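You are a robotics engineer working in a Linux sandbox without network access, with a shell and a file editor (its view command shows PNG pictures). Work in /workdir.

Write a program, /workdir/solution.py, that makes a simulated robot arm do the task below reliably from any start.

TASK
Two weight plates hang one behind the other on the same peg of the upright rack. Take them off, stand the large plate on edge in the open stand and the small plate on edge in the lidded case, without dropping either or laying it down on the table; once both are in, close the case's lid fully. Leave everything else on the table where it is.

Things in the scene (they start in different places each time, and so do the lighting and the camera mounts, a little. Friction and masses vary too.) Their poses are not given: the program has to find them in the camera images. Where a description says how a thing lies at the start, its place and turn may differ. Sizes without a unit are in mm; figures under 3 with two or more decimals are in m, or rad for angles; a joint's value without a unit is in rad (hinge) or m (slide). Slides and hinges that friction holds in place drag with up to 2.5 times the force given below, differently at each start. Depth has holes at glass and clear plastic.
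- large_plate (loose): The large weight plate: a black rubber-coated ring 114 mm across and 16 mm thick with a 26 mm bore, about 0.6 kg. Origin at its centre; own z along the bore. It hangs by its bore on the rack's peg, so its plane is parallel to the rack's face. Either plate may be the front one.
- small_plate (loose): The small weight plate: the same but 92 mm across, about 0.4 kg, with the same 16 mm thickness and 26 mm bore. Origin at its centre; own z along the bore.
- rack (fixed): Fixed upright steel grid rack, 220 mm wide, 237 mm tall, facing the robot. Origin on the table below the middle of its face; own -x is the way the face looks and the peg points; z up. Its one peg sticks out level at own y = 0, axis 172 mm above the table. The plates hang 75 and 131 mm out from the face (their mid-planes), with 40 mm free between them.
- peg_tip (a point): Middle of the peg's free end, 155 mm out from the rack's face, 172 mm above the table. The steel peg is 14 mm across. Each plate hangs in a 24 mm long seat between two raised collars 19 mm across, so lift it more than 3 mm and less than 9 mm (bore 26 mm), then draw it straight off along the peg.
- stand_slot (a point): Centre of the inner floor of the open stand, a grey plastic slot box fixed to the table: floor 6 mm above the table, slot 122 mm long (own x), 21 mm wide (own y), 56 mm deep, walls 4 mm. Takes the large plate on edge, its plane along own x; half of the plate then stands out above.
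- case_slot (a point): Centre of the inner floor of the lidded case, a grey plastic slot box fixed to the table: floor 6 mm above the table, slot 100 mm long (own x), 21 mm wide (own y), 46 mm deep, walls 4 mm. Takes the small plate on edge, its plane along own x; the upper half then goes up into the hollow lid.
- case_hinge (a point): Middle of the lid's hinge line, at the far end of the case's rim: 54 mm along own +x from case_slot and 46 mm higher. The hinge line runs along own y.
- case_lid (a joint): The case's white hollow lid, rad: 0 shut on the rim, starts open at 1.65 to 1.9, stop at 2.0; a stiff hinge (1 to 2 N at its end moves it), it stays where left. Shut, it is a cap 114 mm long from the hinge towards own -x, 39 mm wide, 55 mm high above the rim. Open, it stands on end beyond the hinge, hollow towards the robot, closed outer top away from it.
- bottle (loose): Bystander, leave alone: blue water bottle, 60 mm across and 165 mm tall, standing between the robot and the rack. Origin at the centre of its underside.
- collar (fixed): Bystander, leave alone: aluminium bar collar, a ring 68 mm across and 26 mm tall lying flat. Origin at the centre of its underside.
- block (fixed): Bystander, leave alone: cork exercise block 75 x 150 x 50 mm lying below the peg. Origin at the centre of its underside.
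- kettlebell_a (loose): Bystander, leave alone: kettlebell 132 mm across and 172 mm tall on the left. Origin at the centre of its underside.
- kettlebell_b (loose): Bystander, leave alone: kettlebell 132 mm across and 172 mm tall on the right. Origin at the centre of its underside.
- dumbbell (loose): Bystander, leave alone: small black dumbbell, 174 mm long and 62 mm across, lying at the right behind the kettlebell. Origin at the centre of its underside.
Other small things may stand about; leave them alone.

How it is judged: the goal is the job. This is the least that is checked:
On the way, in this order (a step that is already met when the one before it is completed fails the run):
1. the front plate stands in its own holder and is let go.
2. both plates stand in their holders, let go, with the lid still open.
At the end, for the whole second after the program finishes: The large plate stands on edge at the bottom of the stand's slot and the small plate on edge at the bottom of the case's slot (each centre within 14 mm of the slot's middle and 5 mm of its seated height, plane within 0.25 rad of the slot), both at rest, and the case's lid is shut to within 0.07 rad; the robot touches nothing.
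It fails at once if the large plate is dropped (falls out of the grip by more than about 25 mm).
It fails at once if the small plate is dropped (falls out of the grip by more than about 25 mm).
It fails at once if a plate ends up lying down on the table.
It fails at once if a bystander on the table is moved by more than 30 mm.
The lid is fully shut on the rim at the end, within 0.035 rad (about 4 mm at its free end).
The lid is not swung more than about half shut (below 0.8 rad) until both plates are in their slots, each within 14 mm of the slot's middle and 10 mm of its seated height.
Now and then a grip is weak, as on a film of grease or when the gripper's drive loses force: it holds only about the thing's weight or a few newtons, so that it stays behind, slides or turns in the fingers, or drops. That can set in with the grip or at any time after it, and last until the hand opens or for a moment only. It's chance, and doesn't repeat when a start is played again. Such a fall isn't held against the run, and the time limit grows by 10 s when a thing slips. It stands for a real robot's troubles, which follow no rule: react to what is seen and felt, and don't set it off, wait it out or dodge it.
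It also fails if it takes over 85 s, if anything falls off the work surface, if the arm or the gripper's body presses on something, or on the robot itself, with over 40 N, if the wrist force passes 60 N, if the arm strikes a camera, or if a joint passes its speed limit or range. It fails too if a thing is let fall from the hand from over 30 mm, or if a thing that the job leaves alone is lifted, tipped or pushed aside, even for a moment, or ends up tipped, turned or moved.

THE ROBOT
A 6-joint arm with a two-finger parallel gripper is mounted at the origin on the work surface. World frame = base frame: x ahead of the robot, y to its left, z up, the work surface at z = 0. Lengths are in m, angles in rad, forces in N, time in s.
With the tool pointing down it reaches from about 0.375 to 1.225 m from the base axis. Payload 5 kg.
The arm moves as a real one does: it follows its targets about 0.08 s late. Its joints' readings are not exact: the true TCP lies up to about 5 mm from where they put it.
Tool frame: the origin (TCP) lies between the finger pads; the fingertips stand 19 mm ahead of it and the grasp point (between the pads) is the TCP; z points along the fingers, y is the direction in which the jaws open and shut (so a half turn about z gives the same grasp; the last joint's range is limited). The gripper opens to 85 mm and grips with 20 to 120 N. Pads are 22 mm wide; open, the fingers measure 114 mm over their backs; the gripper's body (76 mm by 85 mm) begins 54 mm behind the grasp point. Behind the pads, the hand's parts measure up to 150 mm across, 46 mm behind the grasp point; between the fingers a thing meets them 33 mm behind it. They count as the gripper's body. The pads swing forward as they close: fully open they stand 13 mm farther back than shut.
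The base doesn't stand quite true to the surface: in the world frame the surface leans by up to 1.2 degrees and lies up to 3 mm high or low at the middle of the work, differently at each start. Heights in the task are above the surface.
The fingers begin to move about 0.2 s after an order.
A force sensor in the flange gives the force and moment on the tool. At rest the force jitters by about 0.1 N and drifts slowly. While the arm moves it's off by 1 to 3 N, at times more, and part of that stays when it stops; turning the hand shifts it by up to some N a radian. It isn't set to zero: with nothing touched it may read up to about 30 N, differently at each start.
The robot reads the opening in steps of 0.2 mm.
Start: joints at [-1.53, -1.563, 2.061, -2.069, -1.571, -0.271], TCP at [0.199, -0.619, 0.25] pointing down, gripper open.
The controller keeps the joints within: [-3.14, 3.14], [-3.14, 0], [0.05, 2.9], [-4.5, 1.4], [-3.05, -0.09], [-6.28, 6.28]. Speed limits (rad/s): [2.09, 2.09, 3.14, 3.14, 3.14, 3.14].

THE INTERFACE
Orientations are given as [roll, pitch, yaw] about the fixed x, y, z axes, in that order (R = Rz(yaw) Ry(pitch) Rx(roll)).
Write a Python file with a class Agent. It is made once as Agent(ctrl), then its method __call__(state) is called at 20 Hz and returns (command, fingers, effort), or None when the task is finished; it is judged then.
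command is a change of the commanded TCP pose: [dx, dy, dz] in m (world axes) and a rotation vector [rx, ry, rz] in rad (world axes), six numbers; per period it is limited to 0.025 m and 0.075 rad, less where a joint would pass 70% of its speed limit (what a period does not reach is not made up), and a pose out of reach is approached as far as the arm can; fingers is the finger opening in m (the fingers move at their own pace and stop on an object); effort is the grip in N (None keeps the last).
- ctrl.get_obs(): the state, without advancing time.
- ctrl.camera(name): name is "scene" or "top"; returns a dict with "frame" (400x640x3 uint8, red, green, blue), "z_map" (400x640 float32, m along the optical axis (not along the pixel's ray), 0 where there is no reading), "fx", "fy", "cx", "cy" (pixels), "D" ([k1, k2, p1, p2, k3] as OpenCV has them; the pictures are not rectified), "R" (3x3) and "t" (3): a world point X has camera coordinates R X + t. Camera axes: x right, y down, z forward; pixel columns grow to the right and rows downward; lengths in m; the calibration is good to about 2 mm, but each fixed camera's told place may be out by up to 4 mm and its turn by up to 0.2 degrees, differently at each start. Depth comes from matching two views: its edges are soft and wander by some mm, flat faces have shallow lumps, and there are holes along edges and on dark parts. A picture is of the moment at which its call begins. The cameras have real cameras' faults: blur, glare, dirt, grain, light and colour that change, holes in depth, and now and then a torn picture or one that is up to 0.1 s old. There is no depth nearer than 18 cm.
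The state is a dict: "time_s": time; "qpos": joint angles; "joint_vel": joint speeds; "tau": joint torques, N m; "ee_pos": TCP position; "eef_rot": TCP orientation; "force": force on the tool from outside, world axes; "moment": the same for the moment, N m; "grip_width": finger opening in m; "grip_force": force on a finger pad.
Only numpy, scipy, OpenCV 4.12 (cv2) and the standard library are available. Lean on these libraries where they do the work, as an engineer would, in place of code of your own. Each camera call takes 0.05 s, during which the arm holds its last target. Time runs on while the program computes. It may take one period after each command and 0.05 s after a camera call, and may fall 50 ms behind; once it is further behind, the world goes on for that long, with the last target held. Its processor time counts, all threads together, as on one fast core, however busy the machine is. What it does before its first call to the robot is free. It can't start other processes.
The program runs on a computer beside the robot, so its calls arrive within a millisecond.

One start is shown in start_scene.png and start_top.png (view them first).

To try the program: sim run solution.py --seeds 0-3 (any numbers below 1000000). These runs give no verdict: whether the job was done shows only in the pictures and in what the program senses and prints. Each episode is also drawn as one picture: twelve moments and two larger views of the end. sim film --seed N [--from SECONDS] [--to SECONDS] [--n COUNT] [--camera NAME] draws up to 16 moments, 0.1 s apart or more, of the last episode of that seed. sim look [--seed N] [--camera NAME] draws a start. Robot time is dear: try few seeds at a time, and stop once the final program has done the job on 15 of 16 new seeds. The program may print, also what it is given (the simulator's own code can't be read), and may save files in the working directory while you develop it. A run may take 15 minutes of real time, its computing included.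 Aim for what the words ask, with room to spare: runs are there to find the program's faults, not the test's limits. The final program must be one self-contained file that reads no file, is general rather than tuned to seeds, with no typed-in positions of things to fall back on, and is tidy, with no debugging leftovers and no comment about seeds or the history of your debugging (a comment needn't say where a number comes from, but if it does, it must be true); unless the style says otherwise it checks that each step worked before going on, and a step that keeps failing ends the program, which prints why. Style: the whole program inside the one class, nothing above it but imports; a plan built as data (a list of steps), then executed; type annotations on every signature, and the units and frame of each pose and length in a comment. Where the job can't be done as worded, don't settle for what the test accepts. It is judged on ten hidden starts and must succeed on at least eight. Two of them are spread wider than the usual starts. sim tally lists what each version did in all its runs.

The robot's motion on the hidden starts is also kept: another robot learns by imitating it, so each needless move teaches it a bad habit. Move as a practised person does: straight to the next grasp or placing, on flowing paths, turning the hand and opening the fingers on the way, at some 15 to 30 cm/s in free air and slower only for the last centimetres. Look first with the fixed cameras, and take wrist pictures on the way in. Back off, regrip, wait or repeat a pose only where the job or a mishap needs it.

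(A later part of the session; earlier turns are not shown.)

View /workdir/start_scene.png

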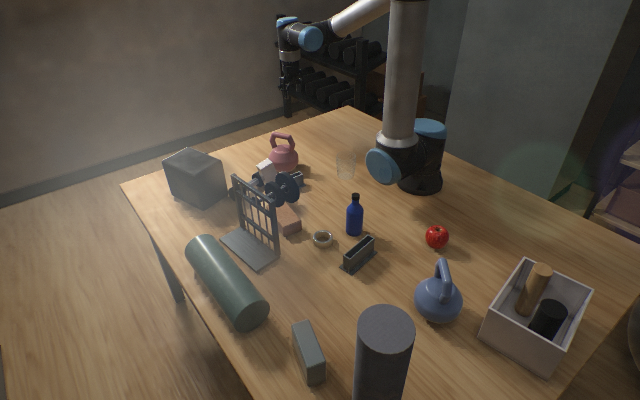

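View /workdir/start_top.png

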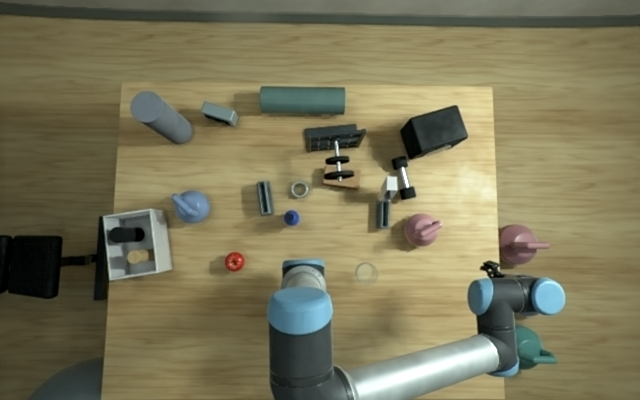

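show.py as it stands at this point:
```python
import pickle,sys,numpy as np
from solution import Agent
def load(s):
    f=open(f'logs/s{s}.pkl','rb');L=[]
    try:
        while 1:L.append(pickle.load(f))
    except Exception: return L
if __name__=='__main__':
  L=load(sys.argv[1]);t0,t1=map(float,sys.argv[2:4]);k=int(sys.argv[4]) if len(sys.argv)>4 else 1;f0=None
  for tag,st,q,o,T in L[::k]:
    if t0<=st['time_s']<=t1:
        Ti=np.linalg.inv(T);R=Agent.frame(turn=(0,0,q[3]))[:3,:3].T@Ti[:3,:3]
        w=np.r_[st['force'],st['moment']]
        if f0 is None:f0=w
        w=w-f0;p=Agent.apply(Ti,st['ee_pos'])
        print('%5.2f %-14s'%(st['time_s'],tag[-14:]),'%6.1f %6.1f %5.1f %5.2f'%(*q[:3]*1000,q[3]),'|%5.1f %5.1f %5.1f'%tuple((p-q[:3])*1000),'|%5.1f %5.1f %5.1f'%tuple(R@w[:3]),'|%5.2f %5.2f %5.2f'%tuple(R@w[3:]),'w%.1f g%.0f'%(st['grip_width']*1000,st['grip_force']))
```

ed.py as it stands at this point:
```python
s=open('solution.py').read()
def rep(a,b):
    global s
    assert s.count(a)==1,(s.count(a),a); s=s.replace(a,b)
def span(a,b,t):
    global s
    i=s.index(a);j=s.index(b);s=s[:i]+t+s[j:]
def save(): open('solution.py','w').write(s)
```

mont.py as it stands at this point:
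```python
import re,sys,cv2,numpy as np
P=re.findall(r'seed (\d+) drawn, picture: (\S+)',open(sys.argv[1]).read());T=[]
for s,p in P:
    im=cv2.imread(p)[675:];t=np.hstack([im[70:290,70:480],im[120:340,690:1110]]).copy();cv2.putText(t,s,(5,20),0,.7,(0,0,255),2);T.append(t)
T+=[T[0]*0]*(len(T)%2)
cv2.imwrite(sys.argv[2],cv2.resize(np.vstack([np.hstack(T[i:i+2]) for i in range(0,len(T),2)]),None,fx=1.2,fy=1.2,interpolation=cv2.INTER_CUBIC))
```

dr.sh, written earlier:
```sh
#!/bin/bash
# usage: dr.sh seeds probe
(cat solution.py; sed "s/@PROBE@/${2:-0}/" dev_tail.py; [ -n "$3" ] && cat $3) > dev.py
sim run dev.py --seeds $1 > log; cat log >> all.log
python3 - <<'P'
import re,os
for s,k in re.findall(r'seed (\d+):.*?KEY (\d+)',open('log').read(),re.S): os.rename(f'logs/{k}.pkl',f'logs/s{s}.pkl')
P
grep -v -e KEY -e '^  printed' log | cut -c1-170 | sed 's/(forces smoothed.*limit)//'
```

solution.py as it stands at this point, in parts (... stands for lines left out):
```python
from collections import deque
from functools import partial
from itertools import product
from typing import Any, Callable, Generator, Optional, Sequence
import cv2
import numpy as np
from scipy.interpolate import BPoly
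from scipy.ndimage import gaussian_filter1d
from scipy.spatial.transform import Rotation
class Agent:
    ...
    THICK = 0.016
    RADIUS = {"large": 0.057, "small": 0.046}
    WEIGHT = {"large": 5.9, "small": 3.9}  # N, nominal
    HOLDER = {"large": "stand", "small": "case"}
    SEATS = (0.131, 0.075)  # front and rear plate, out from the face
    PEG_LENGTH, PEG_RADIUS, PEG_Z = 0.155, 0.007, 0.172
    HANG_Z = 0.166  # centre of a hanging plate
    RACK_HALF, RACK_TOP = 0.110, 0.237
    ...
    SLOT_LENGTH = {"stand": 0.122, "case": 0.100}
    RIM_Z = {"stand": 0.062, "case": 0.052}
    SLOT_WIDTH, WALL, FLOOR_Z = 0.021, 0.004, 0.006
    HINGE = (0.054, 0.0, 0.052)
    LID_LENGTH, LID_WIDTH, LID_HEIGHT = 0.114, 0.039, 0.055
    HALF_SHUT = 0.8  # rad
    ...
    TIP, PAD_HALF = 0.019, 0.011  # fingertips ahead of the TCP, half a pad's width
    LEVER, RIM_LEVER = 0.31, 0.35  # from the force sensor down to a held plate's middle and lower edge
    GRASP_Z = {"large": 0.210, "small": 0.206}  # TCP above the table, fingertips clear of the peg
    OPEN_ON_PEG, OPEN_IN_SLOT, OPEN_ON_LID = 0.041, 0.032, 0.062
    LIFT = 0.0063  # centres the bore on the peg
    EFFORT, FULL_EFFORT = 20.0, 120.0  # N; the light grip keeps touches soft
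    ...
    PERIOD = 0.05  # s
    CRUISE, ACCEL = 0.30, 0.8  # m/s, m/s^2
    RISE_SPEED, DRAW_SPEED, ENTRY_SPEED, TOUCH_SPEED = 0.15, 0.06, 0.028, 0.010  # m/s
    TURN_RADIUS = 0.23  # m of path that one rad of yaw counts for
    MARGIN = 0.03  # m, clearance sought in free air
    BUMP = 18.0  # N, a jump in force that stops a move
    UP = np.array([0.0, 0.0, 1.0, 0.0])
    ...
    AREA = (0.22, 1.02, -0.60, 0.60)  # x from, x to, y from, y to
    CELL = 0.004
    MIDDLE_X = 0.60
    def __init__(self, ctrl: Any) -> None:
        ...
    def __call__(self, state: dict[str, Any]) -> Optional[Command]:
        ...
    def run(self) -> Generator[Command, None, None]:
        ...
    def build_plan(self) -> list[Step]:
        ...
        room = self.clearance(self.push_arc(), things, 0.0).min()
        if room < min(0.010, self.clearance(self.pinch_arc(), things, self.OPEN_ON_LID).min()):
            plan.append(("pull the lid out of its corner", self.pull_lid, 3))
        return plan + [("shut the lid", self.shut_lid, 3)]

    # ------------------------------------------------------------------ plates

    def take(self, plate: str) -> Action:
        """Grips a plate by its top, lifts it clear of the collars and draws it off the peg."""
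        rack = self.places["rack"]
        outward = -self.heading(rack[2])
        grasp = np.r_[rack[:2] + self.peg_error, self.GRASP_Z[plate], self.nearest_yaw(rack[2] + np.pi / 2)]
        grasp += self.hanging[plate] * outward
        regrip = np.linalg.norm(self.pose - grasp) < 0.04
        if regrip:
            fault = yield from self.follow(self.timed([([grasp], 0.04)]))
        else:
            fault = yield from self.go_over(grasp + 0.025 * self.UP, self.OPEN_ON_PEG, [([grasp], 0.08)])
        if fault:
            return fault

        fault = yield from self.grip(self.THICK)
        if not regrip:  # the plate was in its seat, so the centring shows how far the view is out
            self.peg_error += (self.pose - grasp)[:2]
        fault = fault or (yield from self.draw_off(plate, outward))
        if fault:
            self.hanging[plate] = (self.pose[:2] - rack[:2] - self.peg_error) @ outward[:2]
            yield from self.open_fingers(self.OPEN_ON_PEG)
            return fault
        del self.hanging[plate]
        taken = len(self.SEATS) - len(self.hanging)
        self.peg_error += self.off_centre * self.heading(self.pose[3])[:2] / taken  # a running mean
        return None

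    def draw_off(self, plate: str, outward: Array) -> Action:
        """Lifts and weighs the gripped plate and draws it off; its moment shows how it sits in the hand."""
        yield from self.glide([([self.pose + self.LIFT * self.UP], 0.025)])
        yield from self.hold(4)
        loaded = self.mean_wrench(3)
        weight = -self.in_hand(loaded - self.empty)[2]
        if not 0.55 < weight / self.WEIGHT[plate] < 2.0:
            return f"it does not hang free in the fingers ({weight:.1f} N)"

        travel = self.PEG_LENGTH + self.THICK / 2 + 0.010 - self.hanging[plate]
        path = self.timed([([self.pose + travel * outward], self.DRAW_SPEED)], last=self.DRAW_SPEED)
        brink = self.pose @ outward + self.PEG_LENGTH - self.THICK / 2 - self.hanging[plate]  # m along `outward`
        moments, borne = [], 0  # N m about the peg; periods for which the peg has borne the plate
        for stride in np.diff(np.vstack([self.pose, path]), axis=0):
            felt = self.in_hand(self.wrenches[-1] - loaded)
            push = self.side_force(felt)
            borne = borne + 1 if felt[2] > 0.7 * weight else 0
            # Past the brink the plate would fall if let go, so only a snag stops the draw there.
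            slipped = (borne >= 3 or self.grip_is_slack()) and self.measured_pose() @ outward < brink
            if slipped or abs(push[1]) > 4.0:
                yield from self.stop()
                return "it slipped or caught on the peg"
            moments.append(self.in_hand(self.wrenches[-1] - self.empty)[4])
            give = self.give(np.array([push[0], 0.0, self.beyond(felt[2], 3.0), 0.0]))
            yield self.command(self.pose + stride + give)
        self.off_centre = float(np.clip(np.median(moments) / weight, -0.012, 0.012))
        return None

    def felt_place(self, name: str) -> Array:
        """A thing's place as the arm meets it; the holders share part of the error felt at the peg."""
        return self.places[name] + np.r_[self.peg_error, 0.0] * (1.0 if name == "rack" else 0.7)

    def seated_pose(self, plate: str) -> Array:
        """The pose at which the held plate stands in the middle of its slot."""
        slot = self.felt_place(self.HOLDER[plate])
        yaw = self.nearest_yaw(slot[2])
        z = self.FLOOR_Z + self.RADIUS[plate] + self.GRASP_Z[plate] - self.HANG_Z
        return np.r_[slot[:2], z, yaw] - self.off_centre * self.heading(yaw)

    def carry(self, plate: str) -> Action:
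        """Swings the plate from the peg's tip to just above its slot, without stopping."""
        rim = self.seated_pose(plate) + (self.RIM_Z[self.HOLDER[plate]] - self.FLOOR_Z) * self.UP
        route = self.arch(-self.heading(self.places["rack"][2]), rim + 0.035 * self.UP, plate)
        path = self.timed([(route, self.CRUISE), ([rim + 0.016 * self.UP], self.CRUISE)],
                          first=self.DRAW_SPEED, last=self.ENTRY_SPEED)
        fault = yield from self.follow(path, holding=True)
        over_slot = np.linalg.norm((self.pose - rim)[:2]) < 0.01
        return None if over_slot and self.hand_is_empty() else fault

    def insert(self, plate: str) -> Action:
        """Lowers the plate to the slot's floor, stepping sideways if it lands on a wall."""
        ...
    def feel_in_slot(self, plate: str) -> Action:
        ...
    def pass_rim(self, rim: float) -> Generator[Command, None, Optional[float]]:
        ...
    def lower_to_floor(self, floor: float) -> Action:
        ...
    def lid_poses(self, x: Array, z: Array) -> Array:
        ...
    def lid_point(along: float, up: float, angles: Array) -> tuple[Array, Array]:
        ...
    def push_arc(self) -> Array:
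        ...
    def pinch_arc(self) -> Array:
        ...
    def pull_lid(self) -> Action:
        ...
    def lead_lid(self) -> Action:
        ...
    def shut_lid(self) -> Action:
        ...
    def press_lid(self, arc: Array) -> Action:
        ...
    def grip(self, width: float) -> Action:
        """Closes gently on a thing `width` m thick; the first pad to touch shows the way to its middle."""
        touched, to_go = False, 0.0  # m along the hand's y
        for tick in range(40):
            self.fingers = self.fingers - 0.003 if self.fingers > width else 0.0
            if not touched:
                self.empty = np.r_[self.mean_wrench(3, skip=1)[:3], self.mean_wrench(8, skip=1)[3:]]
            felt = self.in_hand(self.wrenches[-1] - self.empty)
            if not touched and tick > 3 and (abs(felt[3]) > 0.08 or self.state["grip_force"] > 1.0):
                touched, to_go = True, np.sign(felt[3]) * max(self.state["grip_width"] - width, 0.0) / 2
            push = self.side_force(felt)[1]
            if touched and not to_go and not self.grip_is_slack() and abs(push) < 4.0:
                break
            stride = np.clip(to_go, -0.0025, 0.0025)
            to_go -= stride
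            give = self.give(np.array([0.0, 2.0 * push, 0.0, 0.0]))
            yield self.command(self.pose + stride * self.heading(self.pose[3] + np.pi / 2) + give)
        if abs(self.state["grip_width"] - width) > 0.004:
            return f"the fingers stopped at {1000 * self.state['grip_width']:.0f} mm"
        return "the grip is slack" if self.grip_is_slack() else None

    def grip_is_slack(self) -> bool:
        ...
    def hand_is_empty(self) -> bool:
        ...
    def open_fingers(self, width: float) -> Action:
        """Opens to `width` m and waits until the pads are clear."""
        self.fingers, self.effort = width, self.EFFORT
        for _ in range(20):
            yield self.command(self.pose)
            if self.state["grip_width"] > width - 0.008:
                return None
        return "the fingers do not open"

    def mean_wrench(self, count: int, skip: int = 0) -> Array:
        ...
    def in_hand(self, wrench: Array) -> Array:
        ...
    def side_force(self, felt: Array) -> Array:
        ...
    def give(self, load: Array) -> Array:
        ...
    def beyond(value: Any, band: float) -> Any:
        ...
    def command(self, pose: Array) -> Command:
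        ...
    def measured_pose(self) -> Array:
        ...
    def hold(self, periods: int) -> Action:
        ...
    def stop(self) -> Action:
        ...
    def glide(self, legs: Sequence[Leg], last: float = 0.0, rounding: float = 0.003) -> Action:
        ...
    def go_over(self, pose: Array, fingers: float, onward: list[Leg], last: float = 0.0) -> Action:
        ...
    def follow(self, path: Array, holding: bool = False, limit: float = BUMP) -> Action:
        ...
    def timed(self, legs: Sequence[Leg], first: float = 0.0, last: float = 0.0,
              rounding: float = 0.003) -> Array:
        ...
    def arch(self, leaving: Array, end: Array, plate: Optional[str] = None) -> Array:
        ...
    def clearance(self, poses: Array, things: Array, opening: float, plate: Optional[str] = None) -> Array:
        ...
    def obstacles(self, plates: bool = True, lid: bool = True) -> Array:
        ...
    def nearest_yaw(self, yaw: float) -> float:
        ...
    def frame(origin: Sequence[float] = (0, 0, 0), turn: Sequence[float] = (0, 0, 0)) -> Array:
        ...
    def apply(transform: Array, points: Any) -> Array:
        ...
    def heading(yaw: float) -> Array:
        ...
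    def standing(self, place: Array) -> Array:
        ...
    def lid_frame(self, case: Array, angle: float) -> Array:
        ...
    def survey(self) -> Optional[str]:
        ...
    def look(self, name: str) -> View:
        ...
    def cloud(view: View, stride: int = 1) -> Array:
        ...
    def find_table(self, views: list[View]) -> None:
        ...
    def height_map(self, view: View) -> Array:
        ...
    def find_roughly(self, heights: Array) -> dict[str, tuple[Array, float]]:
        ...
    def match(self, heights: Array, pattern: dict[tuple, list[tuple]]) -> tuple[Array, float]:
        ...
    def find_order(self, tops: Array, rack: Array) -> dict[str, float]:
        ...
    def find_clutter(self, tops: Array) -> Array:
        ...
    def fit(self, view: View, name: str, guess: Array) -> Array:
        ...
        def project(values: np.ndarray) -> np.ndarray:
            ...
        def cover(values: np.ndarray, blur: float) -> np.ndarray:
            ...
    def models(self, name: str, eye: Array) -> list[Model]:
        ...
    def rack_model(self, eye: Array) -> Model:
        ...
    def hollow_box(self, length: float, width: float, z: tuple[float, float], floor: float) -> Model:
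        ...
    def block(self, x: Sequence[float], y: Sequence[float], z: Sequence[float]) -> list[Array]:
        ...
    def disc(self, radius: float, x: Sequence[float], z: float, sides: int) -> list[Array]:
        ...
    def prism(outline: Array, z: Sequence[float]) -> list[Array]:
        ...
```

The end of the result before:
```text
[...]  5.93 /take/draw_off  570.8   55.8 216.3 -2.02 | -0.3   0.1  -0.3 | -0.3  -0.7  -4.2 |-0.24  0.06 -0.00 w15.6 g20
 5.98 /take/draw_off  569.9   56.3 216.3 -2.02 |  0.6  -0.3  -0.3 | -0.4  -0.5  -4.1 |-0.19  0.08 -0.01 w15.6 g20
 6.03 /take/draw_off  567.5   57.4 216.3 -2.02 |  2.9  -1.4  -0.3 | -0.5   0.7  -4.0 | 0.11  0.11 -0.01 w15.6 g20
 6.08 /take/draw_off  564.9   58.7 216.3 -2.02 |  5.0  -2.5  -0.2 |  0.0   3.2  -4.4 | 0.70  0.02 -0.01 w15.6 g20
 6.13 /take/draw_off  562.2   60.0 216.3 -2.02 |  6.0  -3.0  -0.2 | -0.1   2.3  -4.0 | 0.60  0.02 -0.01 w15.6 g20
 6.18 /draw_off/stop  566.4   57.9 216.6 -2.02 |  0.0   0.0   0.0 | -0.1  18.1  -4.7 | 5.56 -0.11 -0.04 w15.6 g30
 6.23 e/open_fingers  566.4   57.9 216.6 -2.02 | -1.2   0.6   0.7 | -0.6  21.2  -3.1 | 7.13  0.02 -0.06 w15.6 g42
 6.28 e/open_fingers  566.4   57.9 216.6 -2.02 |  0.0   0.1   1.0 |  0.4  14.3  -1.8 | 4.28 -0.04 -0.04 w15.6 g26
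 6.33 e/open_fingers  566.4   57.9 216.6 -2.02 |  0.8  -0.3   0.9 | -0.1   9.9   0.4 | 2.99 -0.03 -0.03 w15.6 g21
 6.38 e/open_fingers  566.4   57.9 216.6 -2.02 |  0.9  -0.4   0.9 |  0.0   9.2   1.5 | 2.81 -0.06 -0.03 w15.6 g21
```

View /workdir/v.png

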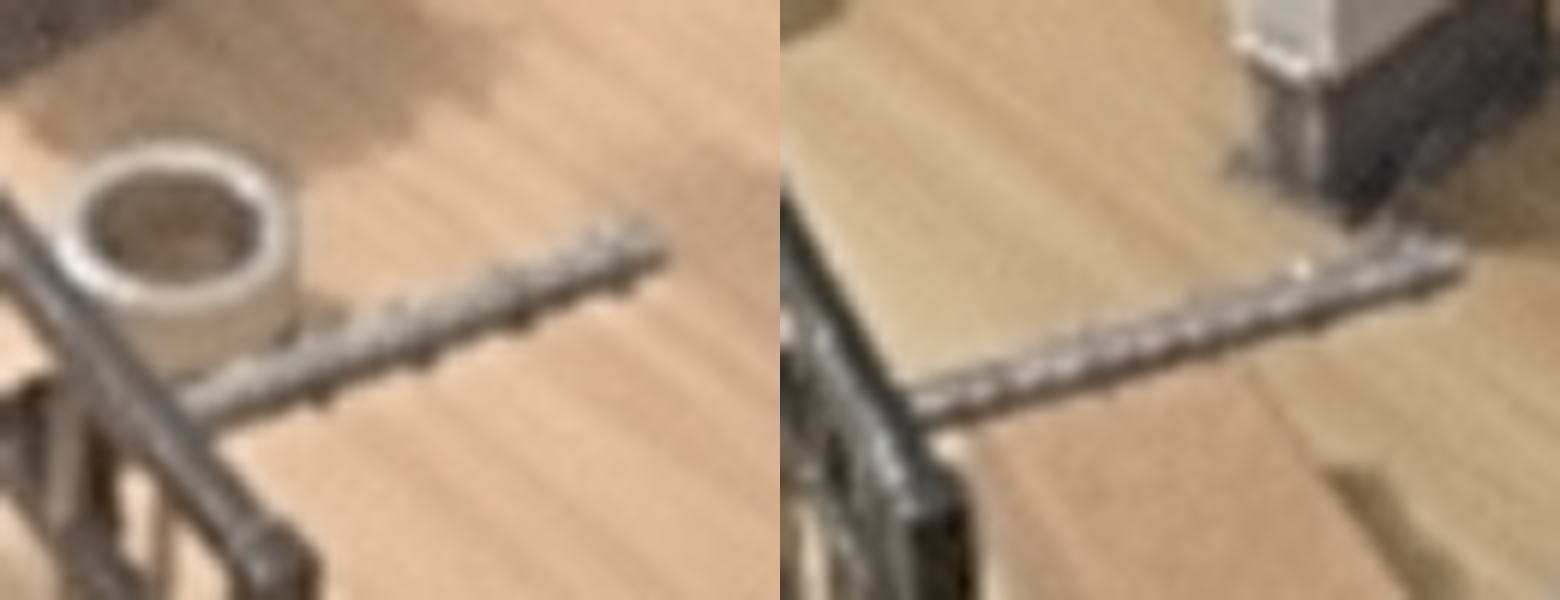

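```bash
cd /workdir; python3 - <<'E'
from show import *
import itertools
for s in [1,4,6,7,9,13,14,15,19]+list(range(20,30)):
    L=load(s);o=[];i=0
    for t,g in itertools.groupby(L,key=lambda l:l[0]):
        g=list(g)
        if t.endswith('take/draw_off') and len(g)>15:
            R=Agent.frame(turn=(0,0,g[0][2][3]))[:3,:3];W=np.array([np.r_[l[1]['force']@R,l[1]['moment']@R] for l in L[i-22:i+len(g)]])
            e=W[:8].mean(0);ld=W[24:27].mean(0);D=W[27:]-ld
            o.append('| W %.1f Mx0 %5.2f Mx %.2f Fz2 %.1f'%((e-ld)[2],(ld-e)[3],abs(D[:,3]).max(),np.minimum(D[1:,2],D[:-1,2]).max()))
        i+=len(g)
    print(s,*o)
E
```

```text
1 | W 3.9 Mx0  0.00 Mx 0.19 Fz2 0.8 | W 5.6 Mx0  0.01 Mx 0.22 Fz2 0.6
4 | W 5.2 Mx0  0.01 Mx 0.22 Fz2 0.2 | W 4.7 Mx0  0.00 Mx 0.22 Fz2 1.0
6 | W 4.2 Mx0  0.00 Mx 0.22 Fz2 0.5 | W 7.1 Mx0  0.01 Mx 0.26 Fz2 0.6
7 | W 6.6 Mx0 -0.01 Mx 0.28 Fz2 0.4 | W 4.3 Mx0  0.00 Mx 0.22 Fz2 0.8
9 | W 4.6 Mx0 -0.01 Mx 0.21 Fz2 0.0 | W 5.6 Mx0 -0.00 Mx 0.24 Fz2 0.3
13 | W 6.7 Mx0  0.00 Mx 0.27 Fz2 0.7 | W 3.3 Mx0 -0.00 Mx 0.20 Fz2 0.5
14 | W 3.9 Mx0 -0.01 Mx 0.20 Fz2 0.7 | W 5.9 Mx0  0.00 Mx 0.26 Fz2 -0.1
15 | W 6.2 Mx0  0.01 Mx 0.26 Fz2 0.4 | W 4.5 Mx0  0.00 Mx 0.22 Fz2 0.6
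19 | W 5.8 Mx0  0.00 Mx 0.25 Fz2 0.3 | W 3.8 Mx0  0.01 Mx 0.19 Fz2 0.7
20 | W 5.7 Mx0  0.02 Mx 0.24 Fz2 0.6 | W 3.6 Mx0  0.01 Mx 0.19 Fz2 0.5
21 | W 3.9 Mx0 -0.00 Mx 0.20 Fz2 0.6 | W 6.4 Mx0  0.00 Mx 0.25 Fz2 0.8
22 | W 3.7 Mx0 -0.00 Mx 0.18 Fz2 0.7 | W 6.5 Mx0 -0.00 Mx 0.28 Fz2 0.7
23 | W 4.6 Mx0 -0.01 Mx 0.22 Fz2 1.0 | W 7.0 Mx0 -0.01 Mx 0.27 Fz2 0.6
24 | W 6.1 Mx0  0.00 Mx 0.24 Fz2 0.7 | W 3.7 Mx0  0.00 Mx 0.19 Fz2 0.9
25 | W 5.0 Mx0  0.01 Mx 0.21 Fz2 0.5 | W 5.9 Mx0  0.01 Mx 0.24 Fz2 0.5
26 | W 5.4 Mx0  0.01 Mx 0.22 Fz2 0.7 | W 3.8 Mx0  0.01 Mx 0.18 Fz2 1.2
27 | W 5.5 Mx0  0.01 Mx 0.24 Fz2 0.2 | W 4.5 Mx0  0.00 Mx 0.20 Fz2 0.6
28 | W 4.2 Mx0  0.01 Mx 0.21 Fz2 0.2 | W 5.5 Mx0  0.02 Mx 0.23 Fz2 0.7
29 | W 6.9 Mx0  0.00 Mx 0.28 Fz2 0.6 | W 3.6 Mx0  0.01 Mx 0.20 Fz2 -0.2
```

```bash
cd /workdir; python3 - <<'E'
from ed import *
span("    def take(","    def felt_place",'''    def take(self, plate: str) -> Action:
        """Grips a plate by its top, lifts it clear of the collars and draws it off the peg."""
        if plate not in self.hanging:
            return "it is no longer on the peg"
        rack = self.felt_place("rack")
        outward = -self.heading(rack[2])
        grasp = np.r_[rack[:2], self.GRASP_Z[plate], self.nearest_yaw(rack[2] + np.pi / 2)]
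        grasp += self.hanging[plate] * outward
        regrip = np.linalg.norm(self.pose - grasp) < 0.04
        if regrip:
            fault = yield from self.follow(self.timed([([grasp], 0.04)]))
        else:
            fault = yield from self.go_over(grasp + 0.025 * self.UP, self.OPEN_ON_PEG, [([grasp], 0.08)])
        if fault:
            return fault

        fault = yield from self.grip(self.THICK)
        if not regrip:  # the plate was in its seat, so the centring shows how far the view is out
            self.peg_error += (self.pose - grasp)[:2]
        fault = fault or (yield from self.draw_off(plate, outward))
        if fault:
            yield from self.hang_back(plate, outward)
            return fault
        del self.hanging[plate]
        taken = len(self.SEATS) - len(self.hanging)
        self.peg_error += self.off_centre * self.heading(self.pose[3])[:2] / taken  # a running mean
        return None

    def draw_off(self, plate: str, outward: Array) -> Action:
        """Lifts and weighs the gripped plate and draws it off; its moment shows how it sits in the hand."""
        yield from self.glide([([self.pose + self.LIFT * self.UP], 0.025)])
        yield from self.hold(4)
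        loaded = self.mean_wrench(3)
        load = self.in_hand(loaded - self.empty)
        weight = -load[2]
        if weight < 0.55 * self.WEIGHT[plate] or abs(load[3]) > 0.15:
            return f"it does not hang free in the fingers ({weight:.1f} N)"

        travel = self.PEG_LENGTH + self.THICK / 2 + 0.010 - self.out_from_rack()
        path = self.timed([([self.pose + travel * outward], self.DRAW_SPEED)], last=self.DRAW_SPEED)
        moments, borne = [], 0  # N m about the peg; periods for which the peg has borne some of the weight
        for stride in np.diff(np.vstack([self.pose, path]), axis=0):
            felt = self.in_hand(self.wrenches[-1] - loaded)
            push = self.side_force(felt)
            borne = borne + 1 if felt[2] > 2.0 else 0
            if borne >= 2 or abs(push[1]) > 1.0 or self.grip_is_slack():
                yield from self.stop()
                return "it slipped or caught on the peg"
            moments.append(self.in_hand(self.wrenches[-1] - self.empty)[4])
            yield self.command(self.pose + stride + self.give(np.array([push[0], 0.0, 0.0, 0.0])))
        self.off_centre = float(np.clip(np.median(moments) / weight, -0.012, 0.012))
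        return None

    def hang_back(self, plate: str, outward: Array) -> Action:
        """Lets go of a badly held plate, first pushing it back if it is near the peg's tip."""
        while self.out_from_rack() > self.SEATS[0] + 0.005 and not self.hand_is_empty():
            if (self.wrenches[-1] - self.empty)[:3] @ outward[:3] > 12.0:
                yield from self.stop()
                break
            yield self.command(self.pose - 0.04 * self.PERIOD * outward)
        if self.hand_is_empty():
            del self.hanging[plate]
            return None
        self.hanging[plate] = self.out_from_rack()
        on_tip = self.hanging[plate] > self.PEG_LENGTH - self.THICK / 2  # only the pads keep it upright there
        return (yield from self.open_fingers(self.THICK + 0.006 if on_tip else self.OPEN_ON_PEG))

    def out_from_rack(self) -> float:
        """How far the commanded TCP is out from the rack's face, m."""
        rack = self.felt_place("rack")
        return float((rack[:2] - self.pose[:2]) @ self.heading(rack[2])[:2])

''')
rep('''        for _ in range(20):
            yield self.command(self.pose)
            if self.state["grip_width"] > width - 0.008:
''','''        clear = (self.state["grip_width"] + width) / 2 - 0.001
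        for _ in range(20):
            yield self.command(self.pose)
            if self.state["grip_width"] > clear:
''')
save()
E
cat > inj3.py <<'E'
    done=0;loose=False
    def grip_is_slack(s): return False if s.loose else super().grip_is_slack()
    def hang_back(s,p,o):
        a=s.out_from_rack();r=yield from super().hang_back(p,o);s.loose=False;print('  hang_back %.0f -> %.0f'%(a*1000,s.out_from_rack()*1000),s.fingers);return r
    def open_fingers(s,w):
        s.loose=False;return (yield from super().open_fingers(w))
    def command(s,pose):
        at=[.133,.143,.149,.153,.157]
        if s.hanging and s.fingers==0 and s.done<len(at) and not s.loose and len(s.hanging)==2 and s.pose[2]>s.GRASP_Z[s.cur]+.005 and s.out_from_rack()>at[s.done]-.003:
            s.loose=True;s.done+=1;print('  loosen at',at[s.done-1])
        c=super().command(pose)
        return (c[0],.0172,c[2]) if s.loose else c
E
./dr.sh 104,2 0 inj3.py
```

```text
seed 104: ran (38.47 s, 0.62 s of it while the program computed)
  peaks : {'wrist_N': 49.53, 'joint_speed': 0.43}
    ['large', 'small'] shift [2.9 0.2] lid 1.78
      centring -0.6 None
      loosen at 0.133
      hang_back 131 -> 131 0.041
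    6.2 take large it slipped or caught on the peg d 0.0 peg [-0.6  0.1]
    Could not take the large plate off the peg: it slipped or caught on the peg.
      centring 0.0 None
      loosen at 0.143
      hang_back 154 -> 149 0.022
    8.7 take large it slipped or caught on the peg d 0.0 peg [-0.6  0.1]
    Could not take the large plate off the peg: it slipped or caught on the peg.
      centring -3.3 None
      loosen at 0.149
      hang_back 153 -> 148 0.022
    10.3 take large it does not hang free in the fingers (6.5 N) d 0.0 peg [-0.6  0.1]
    Could not take the large plate off the peg: it does not hang free in the fingers (6.5 N).
      centring -4.3 None
      loosen at 0.153
      hang_back 152 -> 147 0.022
    11.9 take large it does not hang free in the fingers (16.8 N) d 0.0 peg [-0.6  0.1]
    Could not take the large plate off the peg: it does not hang free in the fingers (16.8 N).
      centring -4.5 None
      hang_back 152 -> 136 0.041
    13.7 take large it does not hang free in the fingers (23.9 N) d 0.0 peg [-0.6  0.1]
    Could not take the large plate off the peg: it does not hang free in the fingers (23.9 N).
      centring 0.0 None
      loosen at 0.157
    15.8 take large None d -0.8 peg [-0.5  0.9]
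    20.6 floor None moved [0. 0.] yaw 0.000 left -4.0
      centring 0.0 None
    26.5 take small None d -0.9 peg [-0.4  1.3]
    31.4 floor None moved [ 0. -0.] yaw 0.000 left -1.8
    36.4 press None dz -2.7
    Both plates are in their holders and the lid is shut.
    T 37.0 clutter gap 52 carry/follow lid seen [0.001 0.001 0.022 0.012]
seed 2: ran (17.62 s, 0.68 s of it while the program computed)
  peaks : {'wrist_N': 36.05, 'joint_speed': 0.28}
    ['small', 'large'] shift [-2.7  2.5] lid 1.66
      centring -3.7 None
      loosen at 0.133
      hang_back 131 -> 131 0.041
    5.7 take small it slipped or caught on the peg d 0.0 peg [-3.7 -0.1]
    Could not take the small plate off the peg: it slipped or caught on the peg.
      centring 0.0 None
      loosen at 0.143
      hang_back 154 -> 149 0.022
    8.1 take small it slipped or caught on the peg d 0.0 peg [-3.7 -0.1]
    Could not take the small plate off the peg: it slipped or caught on the peg.
      centring -3.5 None
      loosen at 0.149
      hang_back 153 -> 150 0.022
    9.8 take small it does not hang free in the fingers (6.5 N) d 0.0 peg [-3.7 -0.1]
    Could not take the small plate off the peg: it does not hang free in the fingers (6.5 N).
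      centring -3.8 None
      loosen at 0.153
      hang_back 154 -> 150 0.022
    11.3 take small it does not hang free in the fingers (2.9 N) d 0.0 peg [-3.7 -0.1]
    Could not take the small plate off the peg: it does not hang free in the fingers (2.9 N).
      centring -2.8 None
      loosen at 0.157
      hang_back 166 -> 134 0.041
    13.9 take small it slipped or caught on the peg d 0.0 peg [-3.7 -0.1]
    Could not take the small plate off the peg: it slipped or caught on the peg.
      centring 0.0 the fingers stopped at 0 mm
      hang_back 134 -> 134 0.0
    16.2 take small the fingers stopped at 0 mm d 0.0 peg [-3.7 -0.1]
    Could not take the small plate off the peg: the fingers stopped at 0 mm.
    Giving up: unable to take the small plate off the peg.
    T 16.2 clutter gap 79 /take/hang_back/hang_back lid seen [-0.001 -0.009  0.126 -0.275]
seed 2 drawn, picture: /workdir/pics/film_64_2.png
seed 104 drawn, picture: /workdir/pics/film_64_104.png
2 run
```

```bash
cd /workdir; python3 - <<'E'
from ed import *
rep('''            if (self.wrenches[-1] - self.empty)[:3] @ outward[:3] > 12.0:
                yield from self.stop()
                break
''','''            if (self.wrenches[-1] - self.empty)[:3] @ outward[:3] > 10.0:  # against the outermost collar: ease off
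                yield from self.stop()
                yield from self.glide([([self.pose + 0.003 * outward], 0.03)])
                break
''')
rep('''        touched, to_go = False, 0.0  # m along the hand's y
''','''        touched = self.fingers < width + 0.01  # then the thing already leans on a pad
        to_go = 0.0  # m along the hand's y
''')
save()
E
sed -i 's/at=\[.133,.143,.149,.153,.157\]/at=[.143]/' inj3.py; ./dr.sh 104,2 0 inj3.py
```

```text
seed 104: ran (30.85 s, 0.65 s of it while the program computed)
  peaks : {'wrist_N': 23.54, 'joint_speed': 0.43}
    ['large', 'small'] shift [2.9 0.2] lid 1.78
      centring -0.6 None
      loosen at 0.143
      hang_back 154 -> 156 0.022
    7.0 take large it slipped or caught on the peg d 0.0 peg [-0.6  0.1]
    Could not take the large plate off the peg: it slipped or caught on the peg.
      centring -0.5 None
    8.5 take large None d -0.5 peg [-0.5  0.6]
    13.0 floor None moved [0.3 0.1] yaw 0.000 left -0.5
      centring 0.0 None
    18.9 take small None d 0.4 peg [-0.6  0.4]
    23.8 floor None moved [ 0. -0.] yaw 0.000 left -1.8
    28.8 press None dz -2.7
    Both plates are in their holders and the lid is shut.
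    T 29.4 clutter gap 52 carry/follow lid seen [0.001 0.001 0.031 0.004]
seed 2: ran (30.49 s, 0.69 s of it while the program computed)
  peaks : {'wrist_N': 24.03, 'joint_speed': 0.3}
    ['small', 'large'] shift [-2.7  2.5] lid 1.66
      centring -3.7 None
      loosen at 0.143
      hang_back 160 -> 154 0.022
    6.7 take small it slipped or caught on the peg d 0.0 peg [-3.7 -0.1]
    Could not take the small plate off the peg: it slipped or caught on the peg.
      centring 0.0 None
    8.2 take small None d -0.2 peg [-3.7  0. ]
    12.6 floor None moved [ 0.1 -0.1] yaw 0.000 left 0.1
      centring 0.0 None
    18.5 take large None d -0.8 peg [-3.7  0.5]
    23.2 floor None moved [-0.4 -0.1] yaw 0.000 left -1.1
    28.4 press None dz -0.5
    Both plates are in their holders and the lid is shut.
    T 29.0 clutter gap 70 carry/follow lid seen [-0.001  0.    -0.006  0.009]
seed 2 drawn, picture: /workdir/pics/film_66_2.png
seed 104 drawn, picture: /workdir/pics/film_66_104.png
2 run
```

```bash
cd /workdir; sim run solution.py --seeds 200-207 > f2; grep -v -e printed: -e drawn f2 | sed 's/(forces smoothed.*limit)//'; python3 mont.py f2 m2.png
```

View /workdir/m2.png

```text
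seed 200: ran (28.63 s, 0.68 s of it while the program computed)
  peaks : {'wrist_N': 30.37, 'joint_speed': 0.46}
    Both plates are in their holders and the lid is shut.
seed 201: ran (32.02 s, 0.68 s of it while the program computed)
  peaks : {'wrist_N': 16.78, 'joint_speed': 0.41}
    Could not take the large plate off the peg: it does not hang free in the fingers (4.1 N).
    Both plates are in their holders and the lid is shut.
seed 202: ran (28.95 s, 0.6 s of it while the program computed)
  peaks : {'wrist_N': 16.74, 'joint_speed': 0.45}
    Both plates are in their holders and the lid is shut.
seed 203: ran (30.11 s, 0.71 s of it while the program computed)
  peaks : {'wrist_N': 16.85, 'joint_speed': 0.45}
    Both plates are in their holders and the lid is shut.
seed 204: ran (28.6 s, 0.65 s of it while the program computed)
  peaks : {'wrist_N': 19.5, 'joint_speed': 0.44}
    Both plates are in their holders and the lid is shut.
seed 205: ran (27.89 s, 0.64 s of it while the program computed)
  peaks : {'wrist_N': 17.26, 'joint_speed': 0.35}
    Both plates are in their holders and the lid is shut.
seed 206: ran (27.98 s, 0.63 s of it while the program computed)
  peaks : {'wrist_N': 18.1, 'joint_speed': 0.44}
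    Both plates are in their holders and the lid is shut.
seed 207: ran (28.67 s, 0.68 s of it while the program computed)
  peaks : {'wrist_N': 18.31, 'joint_speed': 0.43}
    Both plates are in their holders and the lid is shut.
8 run
```

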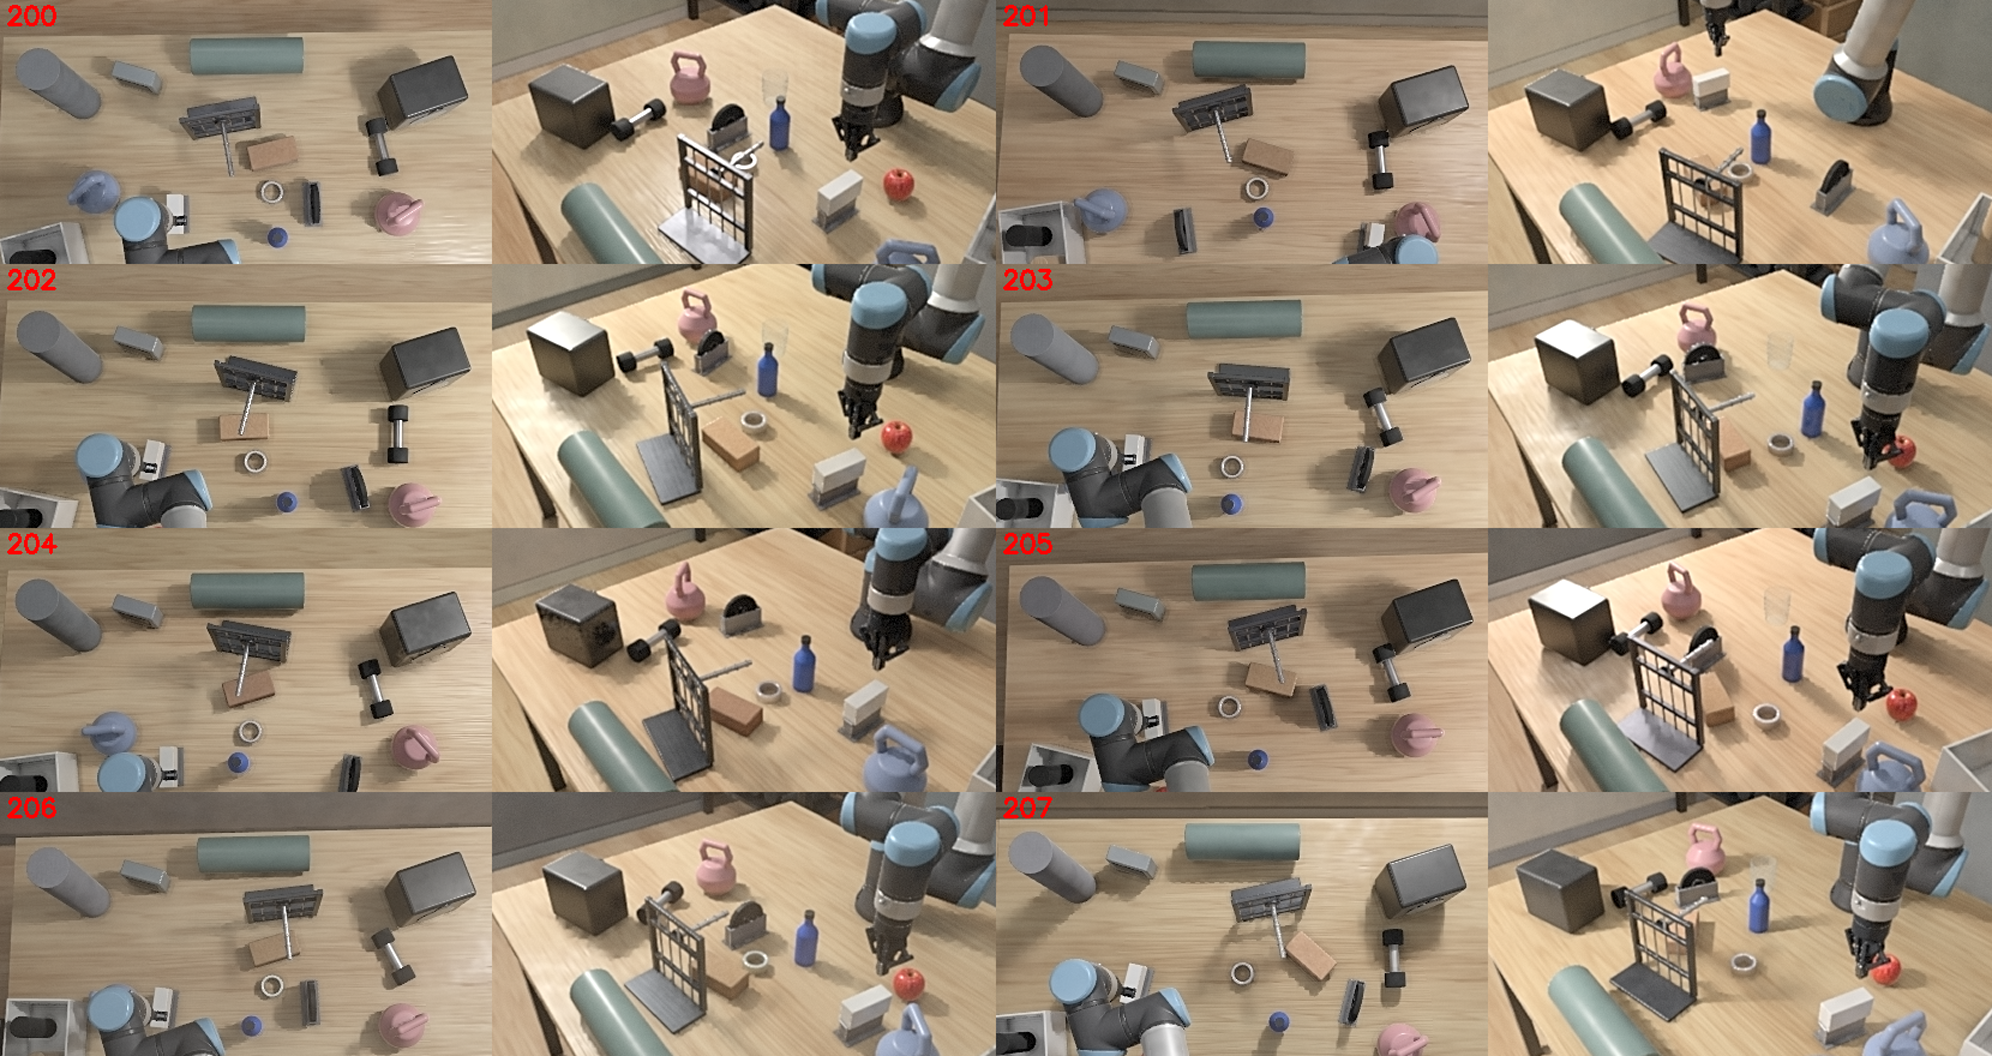

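```bash
cd /workdir; sim run solution.py --seeds 208-215 > f3; grep -v -e printed: -e drawn f3 | sed 's/(forces smoothed.*limit)//'; python3 mont.py f3 m3.png; sim tally solution.py | tail -20; python3 - <<'E'
import ast
src=open('solution.py').read();t=ast.parse(src)
print({type(n).__name__ for n in t.body},len(src.splitlines()),max(map(len,src.splitlines())))
print([f.name for f in ast.walk(t) if isinstance(f,ast.FunctionDef) and (f.returns is None or any(a.annotation is None and a.arg!='self' for a in f.args.args))])
c=t.body[-1];names=[n.name for n in c.body if isinstance(n,ast.FunctionDef)]+[x.id for n in c.body if isinstance(n,ast.Assign) for x in ast.walk(n.targets[0]) if isinstance(x,ast.Name)]
print('unused',[n for n in names if src.count(n)<2])
E
```

View /workdir/m3.png

```text
seed 208: ran (28.22 s, 0.67 s of it while the program computed)
  peaks : {'wrist_N': 30.65, 'joint_speed': 0.3}
    Both plates are in their holders and the lid is shut.
seed 209: ran (28.29 s, 0.69 s of it while the program computed)
  peaks : {'wrist_N': 27.35, 'joint_speed': 0.46}
    Both plates are in their holders and the lid is shut.
seed 210: ran (30.37 s, 0.72 s of it while the program computed)
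  peaks : {'wrist_N': 18.4, 'joint_speed': 0.44}
    Could not take the small plate off the peg: it does not hang free in the fingers (1.9 N).
    Both plates are in their holders and the lid is shut.
seed 211: ran (29.37 s, 0.62 s of it while the program computed)
  peaks : {'wrist_N': 19.37, 'joint_speed': 0.32}
    Both plates are in their holders and the lid is shut.
seed 212: ran (26.76 s, 0.66 s of it while the program computed)
  peaks : {'wrist_N': 57.9, 'joint_speed': 0.43}
    Both plates are in their holders and the lid is shut.
seed 213: ran (30.86 s, 0.71 s of it while the program computed)
  peaks : {'wrist_N': 27.06, 'joint_speed': 0.32}
    Both plates are in their holders and the lid is shut.
seed 214: ran (31.45 s, 0.6 s of it while the program computed)
  peaks : {'wrist_N': 37.72, 'joint_speed': 0.36}
    Both plates are in their holders and the lid is shut.
seed 215: ran (29.92 s, 0.68 s of it while the program computed)
  peaks : {'wrist_N': 14.95, 'joint_speed': 0.42}
    Could not take the large plate off the peg: it does not hang free in the fingers (2.7 N).
    Both plates are in their holders and the lid is shut.
8 run
versions 1-1: 2 runs
version 2, cap.py: 18 runs, on seeds 2-19; peak wrist force 0 N, highest fall 0 mm, largest shift of a thing to be left alone 0 mm
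version 3, exp.py: 3 runs, on seeds 2-4; peak wrist force 62 N, highest fall 0 mm, largest shift of a thing to be left alone 0 mm
version 4, dev.py: 4 runs, on seeds 0-3; peak wrist force 38 N, highest fall 0 mm, largest shift of a thing to be left alone 0 mm
version 5, dev.py: 8 runs, on seeds 5-12; peak wrist force 53 N, highest fall 0 mm, largest shift of a thing to be left alone 0 mm
version 6, dev.py: 6 runs, on seeds 6,9,13-15,19; peak wrist force 37 N, highest fall 0 mm, largest shift of a thing to be left alone 0 mm
version 7, dev.py: 10 runs, on seeds 20-29; peak wrist force 22 N, highest fall 0 mm, largest shift of a thing to be left alone 0 mm
version 8, dev.py: 2 runs, on seeds 4,7; peak wrist force 28 N, highest fall 0 mm, largest shift of a thing to be left alone 0 mm
version 9, dev.py: 1 runs, on seeds 1; peak wrist force 25 N, highest fall 41 mm, largest shift of a thing to be left alone 0 mm
version 10, solution.py: 8 runs, on seeds 100-107; peak wrist force 35 N, highest fall 83 mm, largest shift of a thing to be left alone 0 mm
version 11, dev.py: 2 runs, on seeds 2,104; peak wrist force 50 N, highest fall 98 mm, largest shift of a thing to be left alone 0 mm
version 12, dev.py: 2 runs, on seeds 2,104; peak wrist force 24 N, highest fall 1 mm, largest shift of a thing to be left alone 0 mm
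version 13, solution.py as it stands: 16 runs, on seeds 200-215; peak wrist force 58 N, highest fall 0 mm, largest shift of a thing to be left alone 0 mm
{'ClassDef', 'Import', 'ImportFrom'} 866 120
[]
unused ['__init__', '__call__']
```

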